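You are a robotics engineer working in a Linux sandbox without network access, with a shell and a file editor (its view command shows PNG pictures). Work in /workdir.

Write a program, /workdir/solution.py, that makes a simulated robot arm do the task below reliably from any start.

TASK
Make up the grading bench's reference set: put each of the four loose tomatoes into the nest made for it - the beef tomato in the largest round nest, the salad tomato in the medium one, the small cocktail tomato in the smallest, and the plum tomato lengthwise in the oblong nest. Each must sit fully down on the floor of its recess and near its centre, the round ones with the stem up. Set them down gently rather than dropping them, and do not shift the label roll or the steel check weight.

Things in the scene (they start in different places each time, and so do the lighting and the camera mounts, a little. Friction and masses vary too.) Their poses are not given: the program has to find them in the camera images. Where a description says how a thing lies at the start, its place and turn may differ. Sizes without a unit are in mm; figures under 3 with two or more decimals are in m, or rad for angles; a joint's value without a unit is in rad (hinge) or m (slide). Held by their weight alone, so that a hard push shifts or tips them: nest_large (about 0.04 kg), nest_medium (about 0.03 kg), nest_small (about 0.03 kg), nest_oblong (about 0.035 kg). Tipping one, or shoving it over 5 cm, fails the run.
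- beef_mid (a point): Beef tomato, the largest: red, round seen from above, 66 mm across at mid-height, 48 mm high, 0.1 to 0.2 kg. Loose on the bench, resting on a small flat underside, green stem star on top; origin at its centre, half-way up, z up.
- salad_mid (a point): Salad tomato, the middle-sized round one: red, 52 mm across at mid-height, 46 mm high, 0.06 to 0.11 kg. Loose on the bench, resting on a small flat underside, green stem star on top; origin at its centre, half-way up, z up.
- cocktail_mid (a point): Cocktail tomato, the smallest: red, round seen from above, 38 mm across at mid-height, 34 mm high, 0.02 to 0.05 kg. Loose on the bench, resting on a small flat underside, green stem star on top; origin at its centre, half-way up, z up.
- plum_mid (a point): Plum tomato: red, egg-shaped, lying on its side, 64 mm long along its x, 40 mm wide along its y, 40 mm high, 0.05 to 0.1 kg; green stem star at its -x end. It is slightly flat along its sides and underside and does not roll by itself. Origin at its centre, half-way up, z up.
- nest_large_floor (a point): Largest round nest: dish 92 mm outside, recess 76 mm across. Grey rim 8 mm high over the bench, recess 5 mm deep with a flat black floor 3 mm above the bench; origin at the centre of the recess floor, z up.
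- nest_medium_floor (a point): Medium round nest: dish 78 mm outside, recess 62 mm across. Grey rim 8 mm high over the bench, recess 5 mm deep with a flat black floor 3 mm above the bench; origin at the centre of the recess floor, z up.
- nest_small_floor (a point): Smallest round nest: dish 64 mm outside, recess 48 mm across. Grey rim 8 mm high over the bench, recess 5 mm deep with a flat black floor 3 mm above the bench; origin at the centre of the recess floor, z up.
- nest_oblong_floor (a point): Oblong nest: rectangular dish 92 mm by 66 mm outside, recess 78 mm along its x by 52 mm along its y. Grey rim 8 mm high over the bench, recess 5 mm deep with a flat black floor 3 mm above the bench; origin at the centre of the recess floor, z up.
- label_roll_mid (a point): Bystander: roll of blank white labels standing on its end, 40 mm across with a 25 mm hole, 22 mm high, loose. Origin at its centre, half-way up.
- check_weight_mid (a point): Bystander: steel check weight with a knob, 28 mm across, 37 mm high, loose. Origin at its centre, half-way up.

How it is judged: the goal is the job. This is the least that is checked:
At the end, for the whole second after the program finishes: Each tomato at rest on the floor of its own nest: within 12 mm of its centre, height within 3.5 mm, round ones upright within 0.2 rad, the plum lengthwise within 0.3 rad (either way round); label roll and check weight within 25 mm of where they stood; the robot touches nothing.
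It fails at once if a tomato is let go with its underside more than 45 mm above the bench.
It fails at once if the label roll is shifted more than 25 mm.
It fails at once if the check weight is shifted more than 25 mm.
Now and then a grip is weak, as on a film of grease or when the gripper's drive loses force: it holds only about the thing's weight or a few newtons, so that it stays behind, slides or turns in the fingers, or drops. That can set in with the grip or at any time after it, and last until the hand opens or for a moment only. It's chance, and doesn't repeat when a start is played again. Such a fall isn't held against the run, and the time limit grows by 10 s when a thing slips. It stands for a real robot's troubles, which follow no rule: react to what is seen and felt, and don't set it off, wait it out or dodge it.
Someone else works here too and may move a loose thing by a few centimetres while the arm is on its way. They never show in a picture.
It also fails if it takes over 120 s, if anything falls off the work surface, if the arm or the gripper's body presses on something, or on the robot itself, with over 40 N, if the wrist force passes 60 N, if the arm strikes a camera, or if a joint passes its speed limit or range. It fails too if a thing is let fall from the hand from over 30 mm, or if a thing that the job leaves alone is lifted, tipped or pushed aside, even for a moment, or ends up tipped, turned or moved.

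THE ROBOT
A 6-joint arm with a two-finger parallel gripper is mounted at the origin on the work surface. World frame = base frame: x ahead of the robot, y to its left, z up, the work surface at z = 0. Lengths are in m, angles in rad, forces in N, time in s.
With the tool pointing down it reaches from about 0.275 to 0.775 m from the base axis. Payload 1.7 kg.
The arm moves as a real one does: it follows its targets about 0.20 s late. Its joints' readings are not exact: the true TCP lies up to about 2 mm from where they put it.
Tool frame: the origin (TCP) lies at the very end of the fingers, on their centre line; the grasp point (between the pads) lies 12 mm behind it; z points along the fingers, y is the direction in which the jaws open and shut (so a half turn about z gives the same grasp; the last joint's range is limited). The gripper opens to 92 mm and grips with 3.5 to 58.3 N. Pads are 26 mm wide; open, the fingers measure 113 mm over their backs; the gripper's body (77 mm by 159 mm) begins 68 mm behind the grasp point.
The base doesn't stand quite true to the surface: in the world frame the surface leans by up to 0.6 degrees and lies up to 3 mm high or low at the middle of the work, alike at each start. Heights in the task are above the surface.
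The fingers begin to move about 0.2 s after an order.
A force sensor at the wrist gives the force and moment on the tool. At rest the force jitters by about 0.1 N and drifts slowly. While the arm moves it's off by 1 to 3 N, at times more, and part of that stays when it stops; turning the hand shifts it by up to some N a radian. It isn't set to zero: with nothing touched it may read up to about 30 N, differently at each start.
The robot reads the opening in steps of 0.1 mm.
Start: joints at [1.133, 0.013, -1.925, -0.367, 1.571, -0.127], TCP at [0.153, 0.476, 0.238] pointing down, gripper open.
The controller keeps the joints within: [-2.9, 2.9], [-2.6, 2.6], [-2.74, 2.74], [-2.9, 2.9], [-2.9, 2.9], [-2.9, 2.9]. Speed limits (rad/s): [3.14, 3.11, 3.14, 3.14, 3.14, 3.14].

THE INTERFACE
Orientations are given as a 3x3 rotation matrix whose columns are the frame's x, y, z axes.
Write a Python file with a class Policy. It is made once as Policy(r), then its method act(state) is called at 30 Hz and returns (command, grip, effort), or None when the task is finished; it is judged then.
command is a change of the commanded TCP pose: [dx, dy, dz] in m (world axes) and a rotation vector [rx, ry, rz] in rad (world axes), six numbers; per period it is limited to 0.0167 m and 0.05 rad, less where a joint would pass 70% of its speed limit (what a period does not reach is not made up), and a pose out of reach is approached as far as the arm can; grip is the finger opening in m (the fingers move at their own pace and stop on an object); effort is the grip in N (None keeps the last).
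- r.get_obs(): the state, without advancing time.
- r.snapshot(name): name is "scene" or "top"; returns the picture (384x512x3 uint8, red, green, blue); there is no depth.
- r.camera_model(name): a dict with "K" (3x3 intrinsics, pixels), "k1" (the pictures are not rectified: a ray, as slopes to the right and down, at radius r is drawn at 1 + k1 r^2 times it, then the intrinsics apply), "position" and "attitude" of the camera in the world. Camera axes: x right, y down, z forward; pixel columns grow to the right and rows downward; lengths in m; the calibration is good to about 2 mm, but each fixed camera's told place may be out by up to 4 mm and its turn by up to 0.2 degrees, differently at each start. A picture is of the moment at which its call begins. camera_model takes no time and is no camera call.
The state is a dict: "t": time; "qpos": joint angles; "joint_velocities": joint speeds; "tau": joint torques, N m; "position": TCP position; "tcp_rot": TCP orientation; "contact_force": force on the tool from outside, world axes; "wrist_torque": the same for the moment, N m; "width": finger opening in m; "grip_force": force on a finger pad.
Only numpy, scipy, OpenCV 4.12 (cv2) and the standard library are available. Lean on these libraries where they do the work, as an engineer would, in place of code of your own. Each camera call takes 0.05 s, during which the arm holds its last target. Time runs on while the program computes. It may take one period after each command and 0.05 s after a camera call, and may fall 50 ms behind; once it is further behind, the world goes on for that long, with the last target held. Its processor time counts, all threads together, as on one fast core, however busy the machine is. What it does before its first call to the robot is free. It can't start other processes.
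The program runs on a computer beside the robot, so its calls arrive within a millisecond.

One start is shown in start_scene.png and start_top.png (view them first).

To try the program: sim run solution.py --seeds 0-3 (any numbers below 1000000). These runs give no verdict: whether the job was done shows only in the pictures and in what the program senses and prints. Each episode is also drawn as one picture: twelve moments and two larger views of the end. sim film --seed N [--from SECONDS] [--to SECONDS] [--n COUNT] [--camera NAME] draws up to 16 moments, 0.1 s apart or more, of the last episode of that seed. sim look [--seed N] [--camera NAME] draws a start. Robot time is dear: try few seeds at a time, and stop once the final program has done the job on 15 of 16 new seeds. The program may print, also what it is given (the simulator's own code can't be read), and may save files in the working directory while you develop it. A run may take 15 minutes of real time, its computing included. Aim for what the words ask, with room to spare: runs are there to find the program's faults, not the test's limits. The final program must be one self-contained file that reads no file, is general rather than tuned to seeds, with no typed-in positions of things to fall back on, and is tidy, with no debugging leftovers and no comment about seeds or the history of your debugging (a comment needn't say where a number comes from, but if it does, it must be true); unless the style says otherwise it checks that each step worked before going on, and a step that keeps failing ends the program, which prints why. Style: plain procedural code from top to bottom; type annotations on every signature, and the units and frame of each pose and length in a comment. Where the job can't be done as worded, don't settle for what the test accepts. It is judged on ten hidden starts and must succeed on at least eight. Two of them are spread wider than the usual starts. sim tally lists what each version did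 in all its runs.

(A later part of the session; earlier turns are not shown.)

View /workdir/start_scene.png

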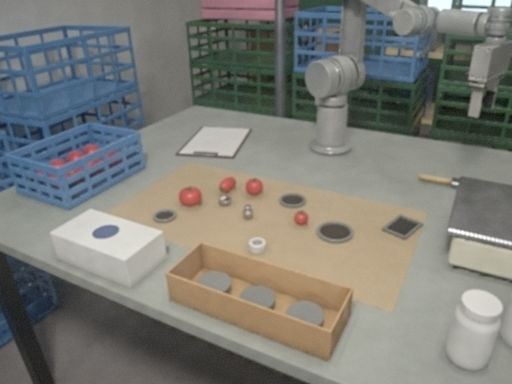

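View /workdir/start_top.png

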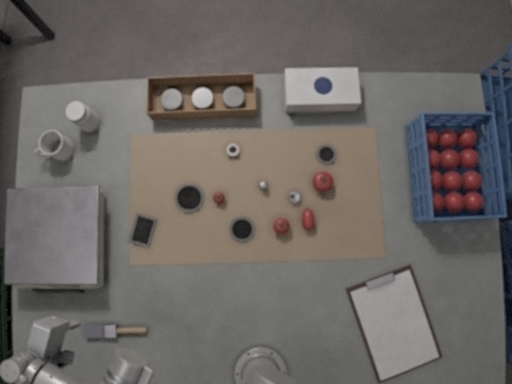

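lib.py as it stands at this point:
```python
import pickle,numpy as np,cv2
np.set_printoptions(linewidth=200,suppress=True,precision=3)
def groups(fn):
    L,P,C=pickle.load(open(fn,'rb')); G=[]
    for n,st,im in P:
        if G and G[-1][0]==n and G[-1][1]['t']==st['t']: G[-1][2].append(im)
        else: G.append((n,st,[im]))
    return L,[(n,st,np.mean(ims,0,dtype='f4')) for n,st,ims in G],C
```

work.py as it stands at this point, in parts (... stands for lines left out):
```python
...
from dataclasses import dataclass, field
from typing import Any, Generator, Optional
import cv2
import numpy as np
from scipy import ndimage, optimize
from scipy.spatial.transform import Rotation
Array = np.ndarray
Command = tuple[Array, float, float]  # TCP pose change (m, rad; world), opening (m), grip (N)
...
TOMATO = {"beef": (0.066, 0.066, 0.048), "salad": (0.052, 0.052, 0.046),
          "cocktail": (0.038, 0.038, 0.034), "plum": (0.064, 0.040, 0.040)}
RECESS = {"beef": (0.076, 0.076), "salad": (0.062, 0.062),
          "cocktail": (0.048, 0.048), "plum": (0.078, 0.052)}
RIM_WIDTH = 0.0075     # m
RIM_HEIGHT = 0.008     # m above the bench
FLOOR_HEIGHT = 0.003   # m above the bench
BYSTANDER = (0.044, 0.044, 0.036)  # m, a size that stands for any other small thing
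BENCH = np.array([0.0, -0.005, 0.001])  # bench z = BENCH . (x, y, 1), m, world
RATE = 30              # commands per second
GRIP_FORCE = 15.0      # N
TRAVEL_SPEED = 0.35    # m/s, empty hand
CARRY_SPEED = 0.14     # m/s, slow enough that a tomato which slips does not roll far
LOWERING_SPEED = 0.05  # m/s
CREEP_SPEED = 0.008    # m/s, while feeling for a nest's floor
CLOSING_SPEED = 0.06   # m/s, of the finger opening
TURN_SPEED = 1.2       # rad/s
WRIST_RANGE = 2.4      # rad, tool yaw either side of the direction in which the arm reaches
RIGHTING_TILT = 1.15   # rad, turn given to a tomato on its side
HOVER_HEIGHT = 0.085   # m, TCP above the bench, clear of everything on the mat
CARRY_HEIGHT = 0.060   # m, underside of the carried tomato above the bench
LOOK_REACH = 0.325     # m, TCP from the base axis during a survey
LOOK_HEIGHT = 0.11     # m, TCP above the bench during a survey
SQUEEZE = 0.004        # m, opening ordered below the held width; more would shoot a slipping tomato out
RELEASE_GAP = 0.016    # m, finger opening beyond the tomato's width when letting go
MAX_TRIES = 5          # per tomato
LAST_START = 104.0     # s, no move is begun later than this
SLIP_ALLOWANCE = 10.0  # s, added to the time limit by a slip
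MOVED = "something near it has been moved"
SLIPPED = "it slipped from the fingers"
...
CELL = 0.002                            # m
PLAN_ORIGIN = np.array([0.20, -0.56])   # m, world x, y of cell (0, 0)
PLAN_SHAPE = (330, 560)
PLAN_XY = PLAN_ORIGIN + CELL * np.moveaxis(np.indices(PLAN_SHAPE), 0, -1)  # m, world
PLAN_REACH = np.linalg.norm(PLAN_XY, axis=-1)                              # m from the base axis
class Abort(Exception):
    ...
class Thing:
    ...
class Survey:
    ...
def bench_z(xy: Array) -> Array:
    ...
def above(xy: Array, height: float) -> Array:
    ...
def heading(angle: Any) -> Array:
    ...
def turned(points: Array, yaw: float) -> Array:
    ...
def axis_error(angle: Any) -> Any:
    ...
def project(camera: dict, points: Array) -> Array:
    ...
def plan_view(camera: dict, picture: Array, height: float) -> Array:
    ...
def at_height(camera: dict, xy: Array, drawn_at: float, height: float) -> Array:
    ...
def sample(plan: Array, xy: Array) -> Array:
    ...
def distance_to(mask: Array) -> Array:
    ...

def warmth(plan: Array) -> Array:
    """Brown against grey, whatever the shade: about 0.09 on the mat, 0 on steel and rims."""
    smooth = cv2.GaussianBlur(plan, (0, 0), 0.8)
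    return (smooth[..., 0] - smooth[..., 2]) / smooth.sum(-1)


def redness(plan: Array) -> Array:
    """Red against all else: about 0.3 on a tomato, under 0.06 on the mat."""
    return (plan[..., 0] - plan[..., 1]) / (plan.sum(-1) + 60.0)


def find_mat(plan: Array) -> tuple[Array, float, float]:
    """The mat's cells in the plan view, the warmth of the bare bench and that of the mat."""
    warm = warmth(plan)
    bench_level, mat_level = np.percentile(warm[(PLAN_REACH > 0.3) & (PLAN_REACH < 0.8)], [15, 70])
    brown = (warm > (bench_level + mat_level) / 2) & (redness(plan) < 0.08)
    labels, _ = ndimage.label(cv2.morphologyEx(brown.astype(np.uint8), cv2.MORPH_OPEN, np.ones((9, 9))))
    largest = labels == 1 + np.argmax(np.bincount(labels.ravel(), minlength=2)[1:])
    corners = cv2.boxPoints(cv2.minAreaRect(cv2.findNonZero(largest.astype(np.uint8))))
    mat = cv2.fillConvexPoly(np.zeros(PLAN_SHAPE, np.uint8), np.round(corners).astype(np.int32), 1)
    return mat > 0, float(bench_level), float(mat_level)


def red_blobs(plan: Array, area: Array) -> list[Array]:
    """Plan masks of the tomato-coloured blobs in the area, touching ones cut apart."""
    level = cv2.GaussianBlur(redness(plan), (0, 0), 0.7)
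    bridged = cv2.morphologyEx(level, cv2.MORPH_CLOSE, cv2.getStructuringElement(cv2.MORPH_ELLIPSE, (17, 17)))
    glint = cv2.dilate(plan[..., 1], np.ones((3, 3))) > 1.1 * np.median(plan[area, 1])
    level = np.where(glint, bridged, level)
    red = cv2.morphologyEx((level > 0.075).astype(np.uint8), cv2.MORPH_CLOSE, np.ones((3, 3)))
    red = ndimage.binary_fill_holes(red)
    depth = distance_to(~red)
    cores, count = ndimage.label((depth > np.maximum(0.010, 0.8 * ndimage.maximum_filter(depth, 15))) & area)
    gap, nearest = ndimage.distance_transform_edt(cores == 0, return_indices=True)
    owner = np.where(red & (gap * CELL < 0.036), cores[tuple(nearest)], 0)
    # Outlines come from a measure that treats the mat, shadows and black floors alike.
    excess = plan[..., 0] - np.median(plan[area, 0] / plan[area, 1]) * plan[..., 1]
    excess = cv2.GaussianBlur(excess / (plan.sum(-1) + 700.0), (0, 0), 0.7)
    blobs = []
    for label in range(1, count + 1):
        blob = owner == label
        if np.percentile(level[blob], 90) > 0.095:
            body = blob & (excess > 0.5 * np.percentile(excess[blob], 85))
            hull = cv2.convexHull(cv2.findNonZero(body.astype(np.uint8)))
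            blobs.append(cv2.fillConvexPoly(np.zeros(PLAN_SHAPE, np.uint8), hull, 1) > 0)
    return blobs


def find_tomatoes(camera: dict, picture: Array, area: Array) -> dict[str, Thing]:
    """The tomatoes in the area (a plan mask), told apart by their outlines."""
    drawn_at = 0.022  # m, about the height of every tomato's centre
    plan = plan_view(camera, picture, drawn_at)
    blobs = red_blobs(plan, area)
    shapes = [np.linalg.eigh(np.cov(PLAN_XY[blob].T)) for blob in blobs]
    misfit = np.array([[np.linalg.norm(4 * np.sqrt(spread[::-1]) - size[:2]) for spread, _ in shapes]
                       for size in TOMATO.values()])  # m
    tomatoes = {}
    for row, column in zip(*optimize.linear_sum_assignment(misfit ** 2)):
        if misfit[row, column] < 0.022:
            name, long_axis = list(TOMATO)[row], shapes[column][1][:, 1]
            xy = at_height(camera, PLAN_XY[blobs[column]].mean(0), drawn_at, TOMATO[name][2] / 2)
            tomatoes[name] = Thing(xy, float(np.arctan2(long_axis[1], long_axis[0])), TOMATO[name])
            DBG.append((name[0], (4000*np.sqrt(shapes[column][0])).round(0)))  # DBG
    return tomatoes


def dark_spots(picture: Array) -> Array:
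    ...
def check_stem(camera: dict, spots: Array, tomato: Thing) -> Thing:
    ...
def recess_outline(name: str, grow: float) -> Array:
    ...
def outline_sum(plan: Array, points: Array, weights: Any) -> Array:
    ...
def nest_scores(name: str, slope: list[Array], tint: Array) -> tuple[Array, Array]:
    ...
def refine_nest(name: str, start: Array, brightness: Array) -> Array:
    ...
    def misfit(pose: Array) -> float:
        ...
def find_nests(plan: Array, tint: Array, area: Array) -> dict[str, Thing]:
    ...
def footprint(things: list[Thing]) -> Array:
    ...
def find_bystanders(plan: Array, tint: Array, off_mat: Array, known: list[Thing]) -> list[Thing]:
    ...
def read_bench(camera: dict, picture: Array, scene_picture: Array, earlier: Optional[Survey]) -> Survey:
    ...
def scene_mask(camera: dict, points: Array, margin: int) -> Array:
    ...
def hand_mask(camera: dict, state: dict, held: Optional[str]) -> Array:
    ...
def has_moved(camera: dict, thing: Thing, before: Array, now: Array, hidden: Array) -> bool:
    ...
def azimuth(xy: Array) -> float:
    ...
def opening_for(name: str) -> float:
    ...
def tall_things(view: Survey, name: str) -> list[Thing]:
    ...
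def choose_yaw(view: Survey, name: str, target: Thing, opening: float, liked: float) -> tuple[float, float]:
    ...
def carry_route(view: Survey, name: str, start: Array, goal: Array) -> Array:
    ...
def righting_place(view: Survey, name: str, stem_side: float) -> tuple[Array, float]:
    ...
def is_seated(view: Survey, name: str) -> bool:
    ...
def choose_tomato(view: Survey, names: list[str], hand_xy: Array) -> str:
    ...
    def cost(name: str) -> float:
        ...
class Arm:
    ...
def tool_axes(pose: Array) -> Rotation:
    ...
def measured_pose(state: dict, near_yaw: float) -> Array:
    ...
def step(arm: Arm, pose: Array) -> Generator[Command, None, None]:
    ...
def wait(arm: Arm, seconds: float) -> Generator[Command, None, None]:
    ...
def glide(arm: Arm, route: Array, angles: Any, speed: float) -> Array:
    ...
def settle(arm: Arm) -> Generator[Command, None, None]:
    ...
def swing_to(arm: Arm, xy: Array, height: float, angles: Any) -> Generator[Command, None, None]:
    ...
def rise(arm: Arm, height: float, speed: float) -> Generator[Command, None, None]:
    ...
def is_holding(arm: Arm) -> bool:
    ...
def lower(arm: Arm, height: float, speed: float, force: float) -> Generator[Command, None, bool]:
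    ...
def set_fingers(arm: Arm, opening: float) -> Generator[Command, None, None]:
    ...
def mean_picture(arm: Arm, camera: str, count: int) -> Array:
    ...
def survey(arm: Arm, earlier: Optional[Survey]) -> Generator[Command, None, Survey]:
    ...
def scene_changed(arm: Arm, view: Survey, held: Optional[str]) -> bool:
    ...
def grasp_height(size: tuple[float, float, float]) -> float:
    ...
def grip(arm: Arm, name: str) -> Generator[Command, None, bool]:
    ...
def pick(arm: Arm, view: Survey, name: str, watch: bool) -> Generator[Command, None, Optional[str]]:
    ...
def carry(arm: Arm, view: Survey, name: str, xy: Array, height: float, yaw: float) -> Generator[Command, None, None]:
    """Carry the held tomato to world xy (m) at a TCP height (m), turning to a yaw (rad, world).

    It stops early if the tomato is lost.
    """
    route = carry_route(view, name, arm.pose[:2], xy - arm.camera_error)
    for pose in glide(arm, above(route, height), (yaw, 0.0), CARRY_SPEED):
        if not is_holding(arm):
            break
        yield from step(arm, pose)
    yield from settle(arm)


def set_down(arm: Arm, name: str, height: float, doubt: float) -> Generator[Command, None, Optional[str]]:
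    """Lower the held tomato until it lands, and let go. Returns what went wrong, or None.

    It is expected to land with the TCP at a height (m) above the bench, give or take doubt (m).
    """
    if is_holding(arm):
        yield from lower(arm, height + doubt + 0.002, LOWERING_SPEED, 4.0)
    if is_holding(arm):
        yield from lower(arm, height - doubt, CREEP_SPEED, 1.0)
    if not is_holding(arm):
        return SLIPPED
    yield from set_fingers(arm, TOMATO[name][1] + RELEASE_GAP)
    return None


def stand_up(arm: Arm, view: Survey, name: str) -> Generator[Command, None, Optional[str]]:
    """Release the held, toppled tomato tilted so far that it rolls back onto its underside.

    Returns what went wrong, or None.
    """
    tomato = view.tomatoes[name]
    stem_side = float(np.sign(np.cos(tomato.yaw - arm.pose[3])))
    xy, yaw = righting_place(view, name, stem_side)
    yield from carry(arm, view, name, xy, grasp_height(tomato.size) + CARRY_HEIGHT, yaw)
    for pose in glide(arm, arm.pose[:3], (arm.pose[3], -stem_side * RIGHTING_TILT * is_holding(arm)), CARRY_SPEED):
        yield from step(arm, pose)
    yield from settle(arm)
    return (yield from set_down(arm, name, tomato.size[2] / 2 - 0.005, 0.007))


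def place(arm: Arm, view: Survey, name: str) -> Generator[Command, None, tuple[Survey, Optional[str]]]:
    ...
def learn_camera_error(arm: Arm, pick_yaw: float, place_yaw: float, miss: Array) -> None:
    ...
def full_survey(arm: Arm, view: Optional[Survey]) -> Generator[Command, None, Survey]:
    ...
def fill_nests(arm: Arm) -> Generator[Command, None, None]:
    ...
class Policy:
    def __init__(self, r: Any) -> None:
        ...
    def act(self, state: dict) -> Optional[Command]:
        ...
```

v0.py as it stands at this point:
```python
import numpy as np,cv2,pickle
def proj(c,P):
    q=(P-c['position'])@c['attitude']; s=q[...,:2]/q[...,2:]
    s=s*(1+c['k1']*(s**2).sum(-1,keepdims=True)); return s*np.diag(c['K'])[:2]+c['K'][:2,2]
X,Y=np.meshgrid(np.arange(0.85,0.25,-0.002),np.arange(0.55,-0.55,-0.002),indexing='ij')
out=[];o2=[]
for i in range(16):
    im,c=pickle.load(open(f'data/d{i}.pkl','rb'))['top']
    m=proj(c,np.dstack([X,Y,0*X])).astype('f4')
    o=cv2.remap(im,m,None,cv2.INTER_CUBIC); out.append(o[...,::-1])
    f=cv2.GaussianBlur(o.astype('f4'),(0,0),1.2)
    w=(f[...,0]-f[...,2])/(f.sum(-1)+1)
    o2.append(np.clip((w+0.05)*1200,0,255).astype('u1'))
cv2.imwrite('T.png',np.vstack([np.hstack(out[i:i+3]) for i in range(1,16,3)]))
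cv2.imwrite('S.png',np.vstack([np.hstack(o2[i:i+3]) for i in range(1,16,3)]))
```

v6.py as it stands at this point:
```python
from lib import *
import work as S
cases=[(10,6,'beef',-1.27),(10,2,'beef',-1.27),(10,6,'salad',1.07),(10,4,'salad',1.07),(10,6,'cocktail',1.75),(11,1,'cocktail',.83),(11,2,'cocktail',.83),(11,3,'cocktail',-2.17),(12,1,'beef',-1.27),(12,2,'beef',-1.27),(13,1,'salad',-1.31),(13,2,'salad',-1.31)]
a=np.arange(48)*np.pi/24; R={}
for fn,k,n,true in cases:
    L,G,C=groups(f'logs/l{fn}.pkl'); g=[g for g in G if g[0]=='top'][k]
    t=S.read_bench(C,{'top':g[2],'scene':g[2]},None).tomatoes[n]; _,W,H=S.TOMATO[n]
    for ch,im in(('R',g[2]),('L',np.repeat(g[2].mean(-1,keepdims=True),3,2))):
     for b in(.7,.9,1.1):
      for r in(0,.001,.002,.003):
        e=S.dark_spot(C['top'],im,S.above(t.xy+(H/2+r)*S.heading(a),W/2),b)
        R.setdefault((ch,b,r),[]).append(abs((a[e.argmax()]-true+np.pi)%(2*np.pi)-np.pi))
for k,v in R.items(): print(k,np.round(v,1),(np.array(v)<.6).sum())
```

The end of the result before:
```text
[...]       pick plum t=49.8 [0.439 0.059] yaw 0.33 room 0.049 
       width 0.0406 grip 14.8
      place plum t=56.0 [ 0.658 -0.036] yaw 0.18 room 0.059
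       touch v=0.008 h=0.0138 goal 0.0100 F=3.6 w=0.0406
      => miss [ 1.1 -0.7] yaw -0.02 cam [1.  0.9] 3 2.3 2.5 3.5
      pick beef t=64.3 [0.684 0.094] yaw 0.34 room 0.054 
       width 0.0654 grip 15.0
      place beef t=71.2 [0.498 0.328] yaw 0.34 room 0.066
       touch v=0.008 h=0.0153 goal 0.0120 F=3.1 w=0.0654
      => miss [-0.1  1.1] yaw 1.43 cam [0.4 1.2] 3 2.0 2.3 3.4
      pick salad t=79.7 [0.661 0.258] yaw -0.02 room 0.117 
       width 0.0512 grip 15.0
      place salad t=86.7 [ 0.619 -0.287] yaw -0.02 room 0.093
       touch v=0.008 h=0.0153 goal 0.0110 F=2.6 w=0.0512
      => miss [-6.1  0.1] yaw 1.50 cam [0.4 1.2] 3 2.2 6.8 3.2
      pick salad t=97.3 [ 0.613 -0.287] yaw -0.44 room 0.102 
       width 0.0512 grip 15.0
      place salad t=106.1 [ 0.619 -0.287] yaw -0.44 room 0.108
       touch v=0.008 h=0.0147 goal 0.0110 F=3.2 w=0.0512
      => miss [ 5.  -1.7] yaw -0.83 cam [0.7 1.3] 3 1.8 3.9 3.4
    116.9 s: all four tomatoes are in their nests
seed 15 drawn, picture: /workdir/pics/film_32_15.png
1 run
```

```bash
cd /workdir; cat > v7.py <<'E'
from lib import *
import work as S,sys
L,G,C=groups(sys.argv[1]); n=sys.argv[2]; v=None; cols=[]
for k,g in enumerate([g for g in G if g[0]=='top']):
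    sc=[h for h in G if h[0]=='scene' and h[1]['t']==g[1]['t']][0][2]
    S.DBG.clear(); v=S.read_bench(C['top'],g[2],sc,v)
    if str(k) not in sys.argv[3:] or n not in v.tomatoes: continue
    t=v.tomatoes[n]; print(k,t.xy,v.nests[n].xy,S.DBG[:4]); row=[]
    for cam,im,w in(('top',g[2],36),('scene',sc,48)):
        u=S.project(C[cam],S.above(t.xy,t.size[2]/2)); q=cv2.resize(cv2.getRectSubPix(im,(w,w),tuple(map(float,u))),(360,360),interpolation=cv2.INTER_CUBIC)
        q=np.clip(q[...,::-1]*1.2,0,255).astype('u1').copy()
        if cam=='top':
          for P,col in((S.above(t.xy+S.turned(S.heading(np.arange(0,6.28,.3))*t.size[:2]/2,t.yaw),t.size[2]/2),(255,0,0)),(S.above(v.nests[n].xy+S.turned(S.recess_outline(n,0),v.nests[n].yaw)[::3],.006),(0,255,0))):
            for e in (S.project(C[cam],P)-u)*10+180: cv2.circle(q,tuple(e.astype(int).tolist()),1,col)
        row.append(q)
    cols.append(np.vstack(row))
cv2.imwrite('T.png',np.hstack(cols))
E
python3 v7.py logs/l14.pkl salad 6 7 8 9
```

View /workdir/T.png

```text
6 [0.661 0.258] [ 0.619 -0.287] [('b', array([68., 71.])), ('s', array([52., 54.])), ('c', array([41., 44.])), ('p', array([44., 69.]))]
7 [ 0.613 -0.287] [ 0.619 -0.287] [('b', array([68., 71.])), ('s', array([37., 55.])), ('c', array([41., 44.])), ('p', array([44., 69.]))]
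9 [ 0.624 -0.289] [ 0.619 -0.287] [('b', array([68., 71.])), ('s', array([52., 53.])), ('c', array([41., 44.])), ('p', array([44., 69.]))]
```

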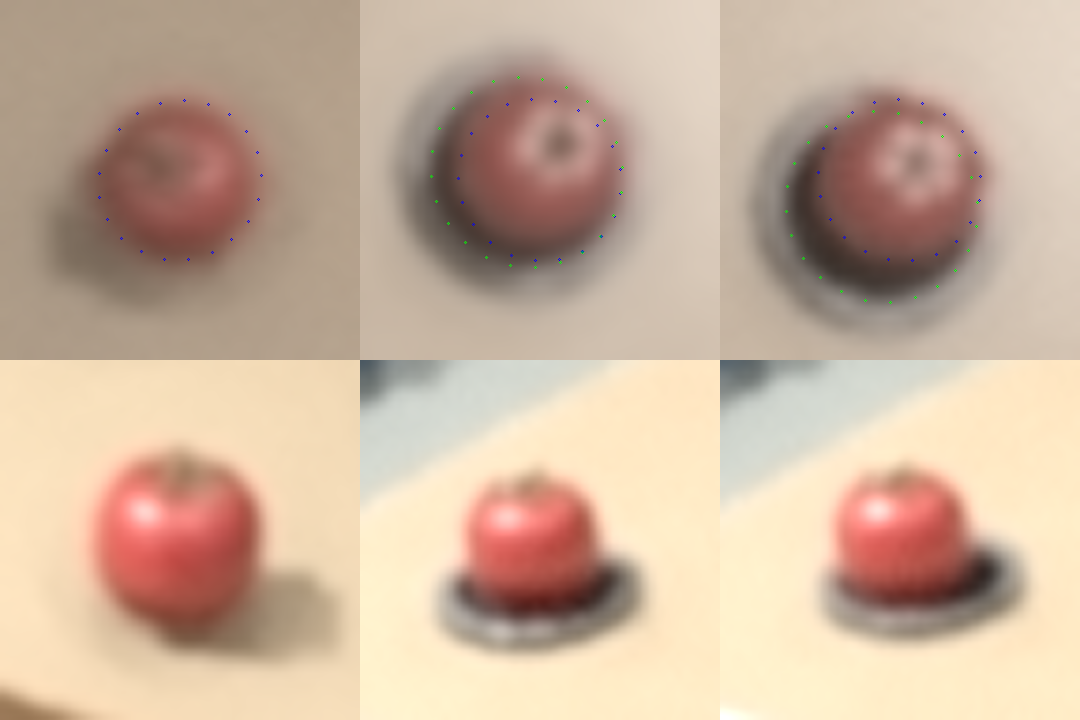

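```bash
cd /workdir; python3 - <<'E'
from lib import *
import work as S
L,G,C=groups('logs/l14.pkl'); T=[g for g in G if g[0]=='top']
d=pickle.load(open('data/d6.pkl','rb'))['top']; d5=pickle.load(open('data/d5.pkl','rb'))['top']
rows=[]
for c,im,xy in((C['top'],T[7][2],(.619,-.287)),(C['top'],T[9][2],(.622,-.287)),(d[1],d[0].astype('f4'),(.405,-.13)),(d5[1],d5[0].astype('f4'),(.42,.386))):
    p=S.plan_view(c,im,.022); y,x=((np.array(xy)-S.PLAN_ORIGIN)/S.CELL).astype(int); sl=np.s_[y-28:y+28,x-28:x+28]
    R,Gc,B=np.moveaxis(cv2.GaussianBlur(p,(0,0),.7),-1,0); s=R+Gc+B
    fs=[S.redness(p),(R-1.13*Gc)/(s+700),(R-Gc)/(s+700),(R-2*Gc+B)/(s+700),(R-1.75*Gc+.75*B)/(s+700)]
    row=[cv2.resize(p[sl][...,::-1],None,fx=5,fy=5)]
    for f in fs:
        f=cv2.resize(f[sl],None,fx=5,fy=5); pk=np.percentile(f,93); q=np.repeat(np.clip(f/pk*200+30,0,255)[...,None],3,2); q[abs(f/pk-.5)<.025]=(0,0,255); row.append(q); print(round(float(pk),3),round(float(np.median(f)),3),end=' | ')
    print(); rows.append(np.hstack(row))
cv2.imwrite('T.png',np.vstack(rows).astype('u1'))
E
```

View /workdir/T.png

```text
0.113 0.026 | 0.028 -0.006 | 0.039 0.011 | 0.033 0.0 | 0.035 0.003 | 
0.111 0.025 | 0.027 -0.006 | 0.038 0.011 | 0.032 0.0 | 0.034 0.003 | 
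0.12 0.037 | 0.028 0.0 | 0.038 0.014 | 0.03 -0.0 | 0.032 0.003 | 
0.195 0.038 | 0.053 0.001 | 0.062 0.014 | 0.059 0.004 | 0.06 0.006 |
```

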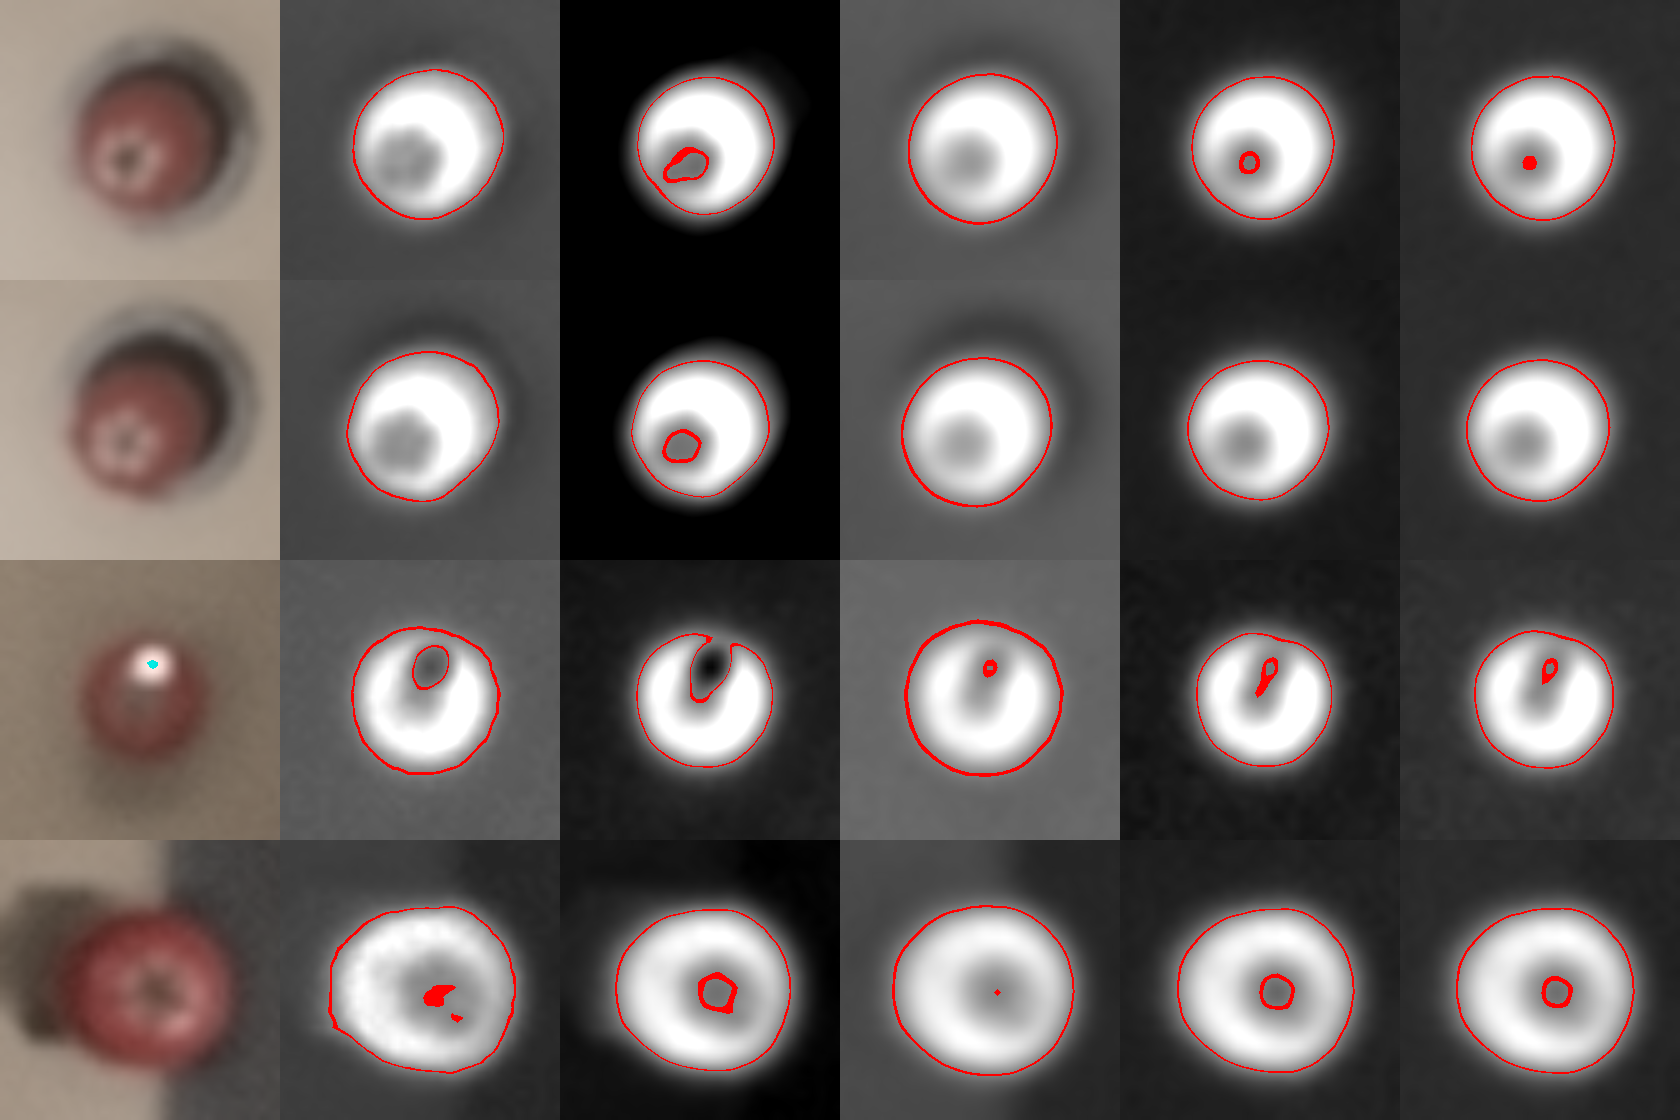

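```bash
cd /workdir; python3 - <<'E'
s=open('work.py').read()
def rep(a,b):
    global s
    assert s.count(a)==1,(s.count(a),a); s=s.replace(a,b)
def between(a,b,new):
    global s
    i=s.index(a); j=s.index(b,i); s=s[:i]+new+s[j:]
between('def redness','def find_mat','''def redness(plan: Array) -> Array:
    """0.025 or more on a tomato, even in glare; about 0 on the mat, on grey and on black."""
    red, green, blue = np.moveaxis(cv2.GaussianBlur(plan, (0, 0), 0.7), -1, 0)
    return (red > green) * (red - 2 * green + blue) / (red + green + blue + 700.0)


''')
rep("(redness(plan) < 0.08)","(redness(plan) < 0.012)")
between('def red_blobs','def find_tomatoes','''def red_blobs(plan: Array, area: Array) -> list[Array]:
    """Plan masks of the tomato-coloured blobs in the area, touching ones cut apart."""
    level = redness(plan)
    red = cv2.morphologyEx((level > 0.012).astype(np.uint8), cv2.MORPH_CLOSE, np.ones((3, 3)))
    red = ndimage.binary_fill_holes(red)
    depth = distance_to(~red)
    cores, count = ndimage.label((depth > np.maximum(0.010, 0.85 * ndimage.maximum_filter(depth, 17))) & area)
    gap, nearest = ndimage.distance_transform_edt(cores == 0, return_indices=True)
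    owner = np.where(red & (gap * CELL < 0.040), cores[tuple(nearest)], 0)
    blobs = []
    for label in range(1, count + 1):
        peak = np.percentile(level[owner == label], 85)
        PK.append(round(float(peak),3))  # DBG
        if peak > 0.017:
            hull = cv2.convexHull(cv2.findNonZero(((owner == label) & (level > peak / 2)).astype(np.uint8)))
            blobs.append(cv2.fillConvexPoly(np.zeros(PLAN_SHAPE, np.uint8), hull, 1) > 0)
    return blobs


''')
rep('''    for pose in glide(arm, arm.pose[:3], (arm.pose[3], -stem_side * RIGHTING_TILT * is_holding(arm)), CARRY_SPEED):
        yield from step(arm, pose)
    yield from settle(arm)
    return (yield from set_down(arm, name, tomato.size[2] / 2 - 0.005, 0.007))
''','''    if not is_holding(arm):
        return SLIPPED
    yield from tilt_to(arm, -stem_side * RIGHTING_TILT)
    trouble = yield from set_down(arm, name, tomato.size[2] / 2 - 0.005, 0.007)
    yield from rise(arm, HOVER_HEIGHT, 0.15)
    yield from tilt_to(arm, 0.0)
    return trouble
''')
rep('def rise(','''def tilt_to(arm: Arm, tilt: float) -> Generator[Command, None, None]:
    """Turn the hand on the spot to a tilt (rad, about tool y)."""
    for pose in glide(arm, arm.pose[:3], (arm.pose[3], tilt), CARRY_SPEED):
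        yield from step(arm, pose)
    yield from settle(arm)


def rise(''')
s=s.replace("DBG=[]\n","DBG=[];PK=[]  # DBG\n")
open('work.py','w').write(s)
E
cat > reg.py <<'E'
from lib import *
import work as S,sys
def one(tag,c,im,v):
    S.DBG.clear(); S.PK.clear(); v=S.read_bench(c,im,None,v)
    print(tag,*[f"{d[0]}{d[1].astype(int)}" for d in S.DBG if len(d[0])==1],S.PK,len(v.bystanders),[n for n,t in v.tomatoes.items() if t.toppled],*[(1000*(v.tomatoes[n].xy-v.nests[n].xy)).round(1) for n in v.covered if n in v.tomatoes])
    return v
for i in range(16):
    im,c=pickle.load(open(f'data/d{i}.pkl','rb'))['top']; one(i,c,im.astype('f4'),None)
for fn in sys.argv[1:]:
    L,G,C=groups(f'logs/l{fn}.pkl'); v=None
    for k,g in enumerate([g for g in G if g[0]=='top']): v=one(f'{fn}.{k}',C['top'],g[2],v)
E
python3 reg.py 3 7 9 10 14
```

```text
0 b[65 67] s[51 53] c[37 39] p[40 67] [0.061, 0.071, 0.046, 0.053] 3 []
1 b[65 67] s[50 53] c[38 39] p[40 64] [0.071, 0.055, 0.043, 0.062] 3 []
2 b[64 66] s[51 53] c[37 39] p[40 62] [0.064, 0.045, 0.062, 0.052] 3 []
3 b[64 66] s[50 54] c[38 40] p[39 62] [0.038, 0.069, 0.058, 0.045] 3 []
4 b[64 67] s[51 53] c[37 40] p[40 63] [0.047, 0.06, 0.064, 0.039] 3 []
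5 b[66 71] s[51 54] c[39 39] p[42 63] [0.06, 0.041, 0.066, 0.047] 3 []
6 b[65 68] s[52 53] c[37 40] p[41 64] [0.035, 0.053, 0.032, 0.052] 3 []
7 b[63 66] s[52 54] c[37 39] p[40 65] [0.066, 0.05, 0.058, 0.04] 3 []
8 b[66 68] s[51 52] c[38 40] p[40 63] [0.035, 0.064, 0.049, 0.057] 3 []
9 b[65 68] s[51 54] c[39 41] p[43 64] [0.05, 0.036, 0.066, 0.06] 3 []
10 b[64 68] s[52 53] c[40 41] p[40 64] [0.032, 0.048, 0.062, 0.058] 3 []
11 b[65 67] s[51 53] c[37 39] p[40 65] [0.053, 0.06, 0.041, 0.065] 3 []
12 b[64 66] s[52 53] c[37 39] p[40 63] [0.042, 0.065, 0.057, 0.047] 3 []
13 b[65 66] s[51 54] c[38 40] p[40 63] [0.048, 0.053, 0.03, 0.044] 3 []
14 b[65 67] s[51 54] c[39 42] p[40 64] [0.034, 0.056, 0.063, 0.045] 3 []
15 b[64 67] s[51 52] c[38 39] p[40 64] [0.032, 0.054, 0.042, 0.048] 3 []
3.0 b[66 71] s[51 54] c[38 40] p[41 63] [0.061, 0.04, 0.066, 0.047] 3 []
3.1 b[64 71] s[51 53] c[38 40] p[41 63] [0.059, 0.041, 0.066, 0.048] 3 []
3.2 b[68 69] s[51 53] c[38 40] p[41 64] [0.06, 0.041, 0.066, 0.048] 3 [] [1.2 1.3]
3.3 b[69 69] s[56 58] c[38 39] p[41 64] [0.052, 0.06, 0.04, 0.066] 3 [] [1.4 1.2] [0.5 0.7]
3.4 b[68 69] s[49 53] c[38 40] p[41 63] [0.06, 0.041, 0.066, 0.05] 3 [] [1.4 1.2]
3.5 b[68 69] s[51 53] c[38 40] p[41 63] [0.06, 0.041, 0.066, 0.049] 3 [] [1.4 1.2]
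3.6 b[68 70] s[55 59] c[38 40] p[41 64] [0.052, 0.06, 0.04, 0.066] 3 [] [1.4 1.1] [ 6.7 -1.4]
3.7 b[68 69] s[50 53] c[38 39] p[42 63] [0.059, 0.041, 0.066, 0.049] 3 [] [1.6 1.2]
7.0 b[65 67] s[51 53] c[36 39] p[40 68] [0.061, 0.071, 0.046, 0.054] 3 []
7.1 b[64 66] s[51 52] c[36 39] p[46 69] [0.061, 0.074, 0.046, 0.052] 3 [] [-7.7  9.1]
7.2 b[64 67] s[51 52] c[36 39] p[46 68] [0.054, 0.071, 0.045, 0.053] 3 [] [-7.6  8.7]
7.3 b[70 71] s[51 52] c[36 39] p[46 69] [0.059, 0.074, 0.045, 0.053] 3 [] [-1.   1.2] [-7.7  9. ]
7.4 b[69 70] s[51 53] c[36 39] p[46 68] [0.051, 0.075, 0.046, 0.053] 3 [] [0.1 0.2] [-7.6  8.9]
7.5 b[69 71] s[55 57] c[36 39] p[46 69] [0.046, 0.064, 0.071, 0.045] 3 [] [-0.9  1.1] [-7.7  8.9] [0.7 0.6]
7.6 b[69 71] s[56 57] c[36 40] [0.051, 0.063, 0.046] 3 [] [-0.9  1.1] [0.2 0.5]
7.7 b[70 71] s[56 57] c[36 39] p[45 71] [0.051, 0.063, 0.073, 0.046] 3 [] [-0.8  1.1] [-0.8  0.1] [0.2 0.5]
7.8 b[70 71] s[55 57] c[42 43] p[45 71] [0.045, 0.064, 0.071, 0.048] 3 [] [-0.9  1. ] [-0.7  0.1] [-1.6  2. ] [ 0.4 -0.2]
9.0 b[65 67] s[50 53] c[38 38] p[40 64] [0.071, 0.055, 0.043, 0.062] 3 []
9.1 b[65 67] s[50 53] c[38 38] p[43 68] [0.071, 0.054, 0.043, 0.062] 3 [] [1.9 4.5]
9.2 b[68 70] s[51 53] c[38 38] p[44 68] [0.063, 0.071, 0.054, 0.043] 3 [] [-0.5 -0.2] [1.8 4.1]
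9.3 b[68 70] s[50 53] c[43 43] p[44 68] [0.063, 0.071, 0.055, 0.046] 3 [] [-0.5 -0.1] [1.9 4. ] [ 1.3 -1.6]
9.4 b[68 70] s[56 57] c[43 43] p[44 68] [0.063, 0.071, 0.053, 0.046] 3 [] [-0.4 -0.1] [1.9 4. ] [ 1.3 -1.6] [0.3 1. ]
10.0 b[65 67] s[50 53] c[38 38] p[40 64] [0.071, 0.055, 0.043, 0.062] 3 []
10.1 b[64 67] s[51 53] c[38 38] p[40 64] [0.071, 0.055, 0.043, 0.062] 3 []
10.2 b[48 65] s[50 53] c[38 38] p[40 64] [0.071, 0.054, 0.043, 0.074] 3 ['beef']
10.3 b[48 65] s[51 54] c[38 38] p[40 64] [0.071, 0.055, 0.043, 0.074] 3 ['beef']
10.4 b[48 65] s[45 53] c[38 38] p[40 64] [0.071, 0.07, 0.043, 0.074] 3 ['beef', 'salad']
10.5 b[48 65] s[46 52] c[38 39] p[40 64] [0.071, 0.071, 0.042, 0.074] 3 ['beef', 'salad']
10.6 b[49 65] s[45 53] c[35 36] p[40 64] [0.071, 0.07, 0.065, 0.074] 3 ['beef', 'salad', 'cocktail']
14.0 b[64 67] s[51 52] c[38 39] p[40 63] [0.032, 0.054, 0.043, 0.048] 3 []
14.1 b[64 67] s[51 52] c[34 38] p[40 64] [0.05, 0.054, 0.043, 0.048] 3 ['cocktail']
14.2 b[64 66] s[51 52] c[34 38] p[40 64] [0.05, 0.054, 0.043, 0.048] 3 ['cocktail']
14.3 b[64 67] s[51 52] c[38 41] p[40 64] [0.054, 0.028, 0.043, 0.048] 3 []
14.4 b[64 67] s[51 52] c[42 45] p[40 64] [0.055, 0.03, 0.044, 0.049] 4 [] [2.5 1.2]
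14.5 b[64 67] s[51 52] c[42 45] p[44 69] [0.03, 0.056, 0.044, 0.049] 3 [] [ 1.6 -0.9] [2.6 1.1]
14.6 b[68 71] s[51 52] c[43 45] p[44 69] [0.03, 0.051, 0.055, 0.043] 3 [] [-0.1  1.1] [ 1.5 -1. ] [2.4 1.1]
14.7 b[68 71] s[54 55] c[43 44] p[44 69] [0.03, 0.051, 0.039, 0.055] 3 [] [-0.1  1.1] [ 1.8 -1. ] [2.4 1.1] [ 0.3 -0.3]
14.8 b[68 71] c[43 44] p[44 68] [0.03, 0.051, 0.055] 3 [] [-0.1  1.1] [ 1.9 -1. ] [2.4 1.1]
14.9 b[68 71] s[53 54] c[43 45] p[44 68] [0.03, 0.051, 0.039, 0.055] 3 [] [-0.1  1.1] [ 1.6 -1. ] [2.4 1.1] [ 5.1 -2.3]
```

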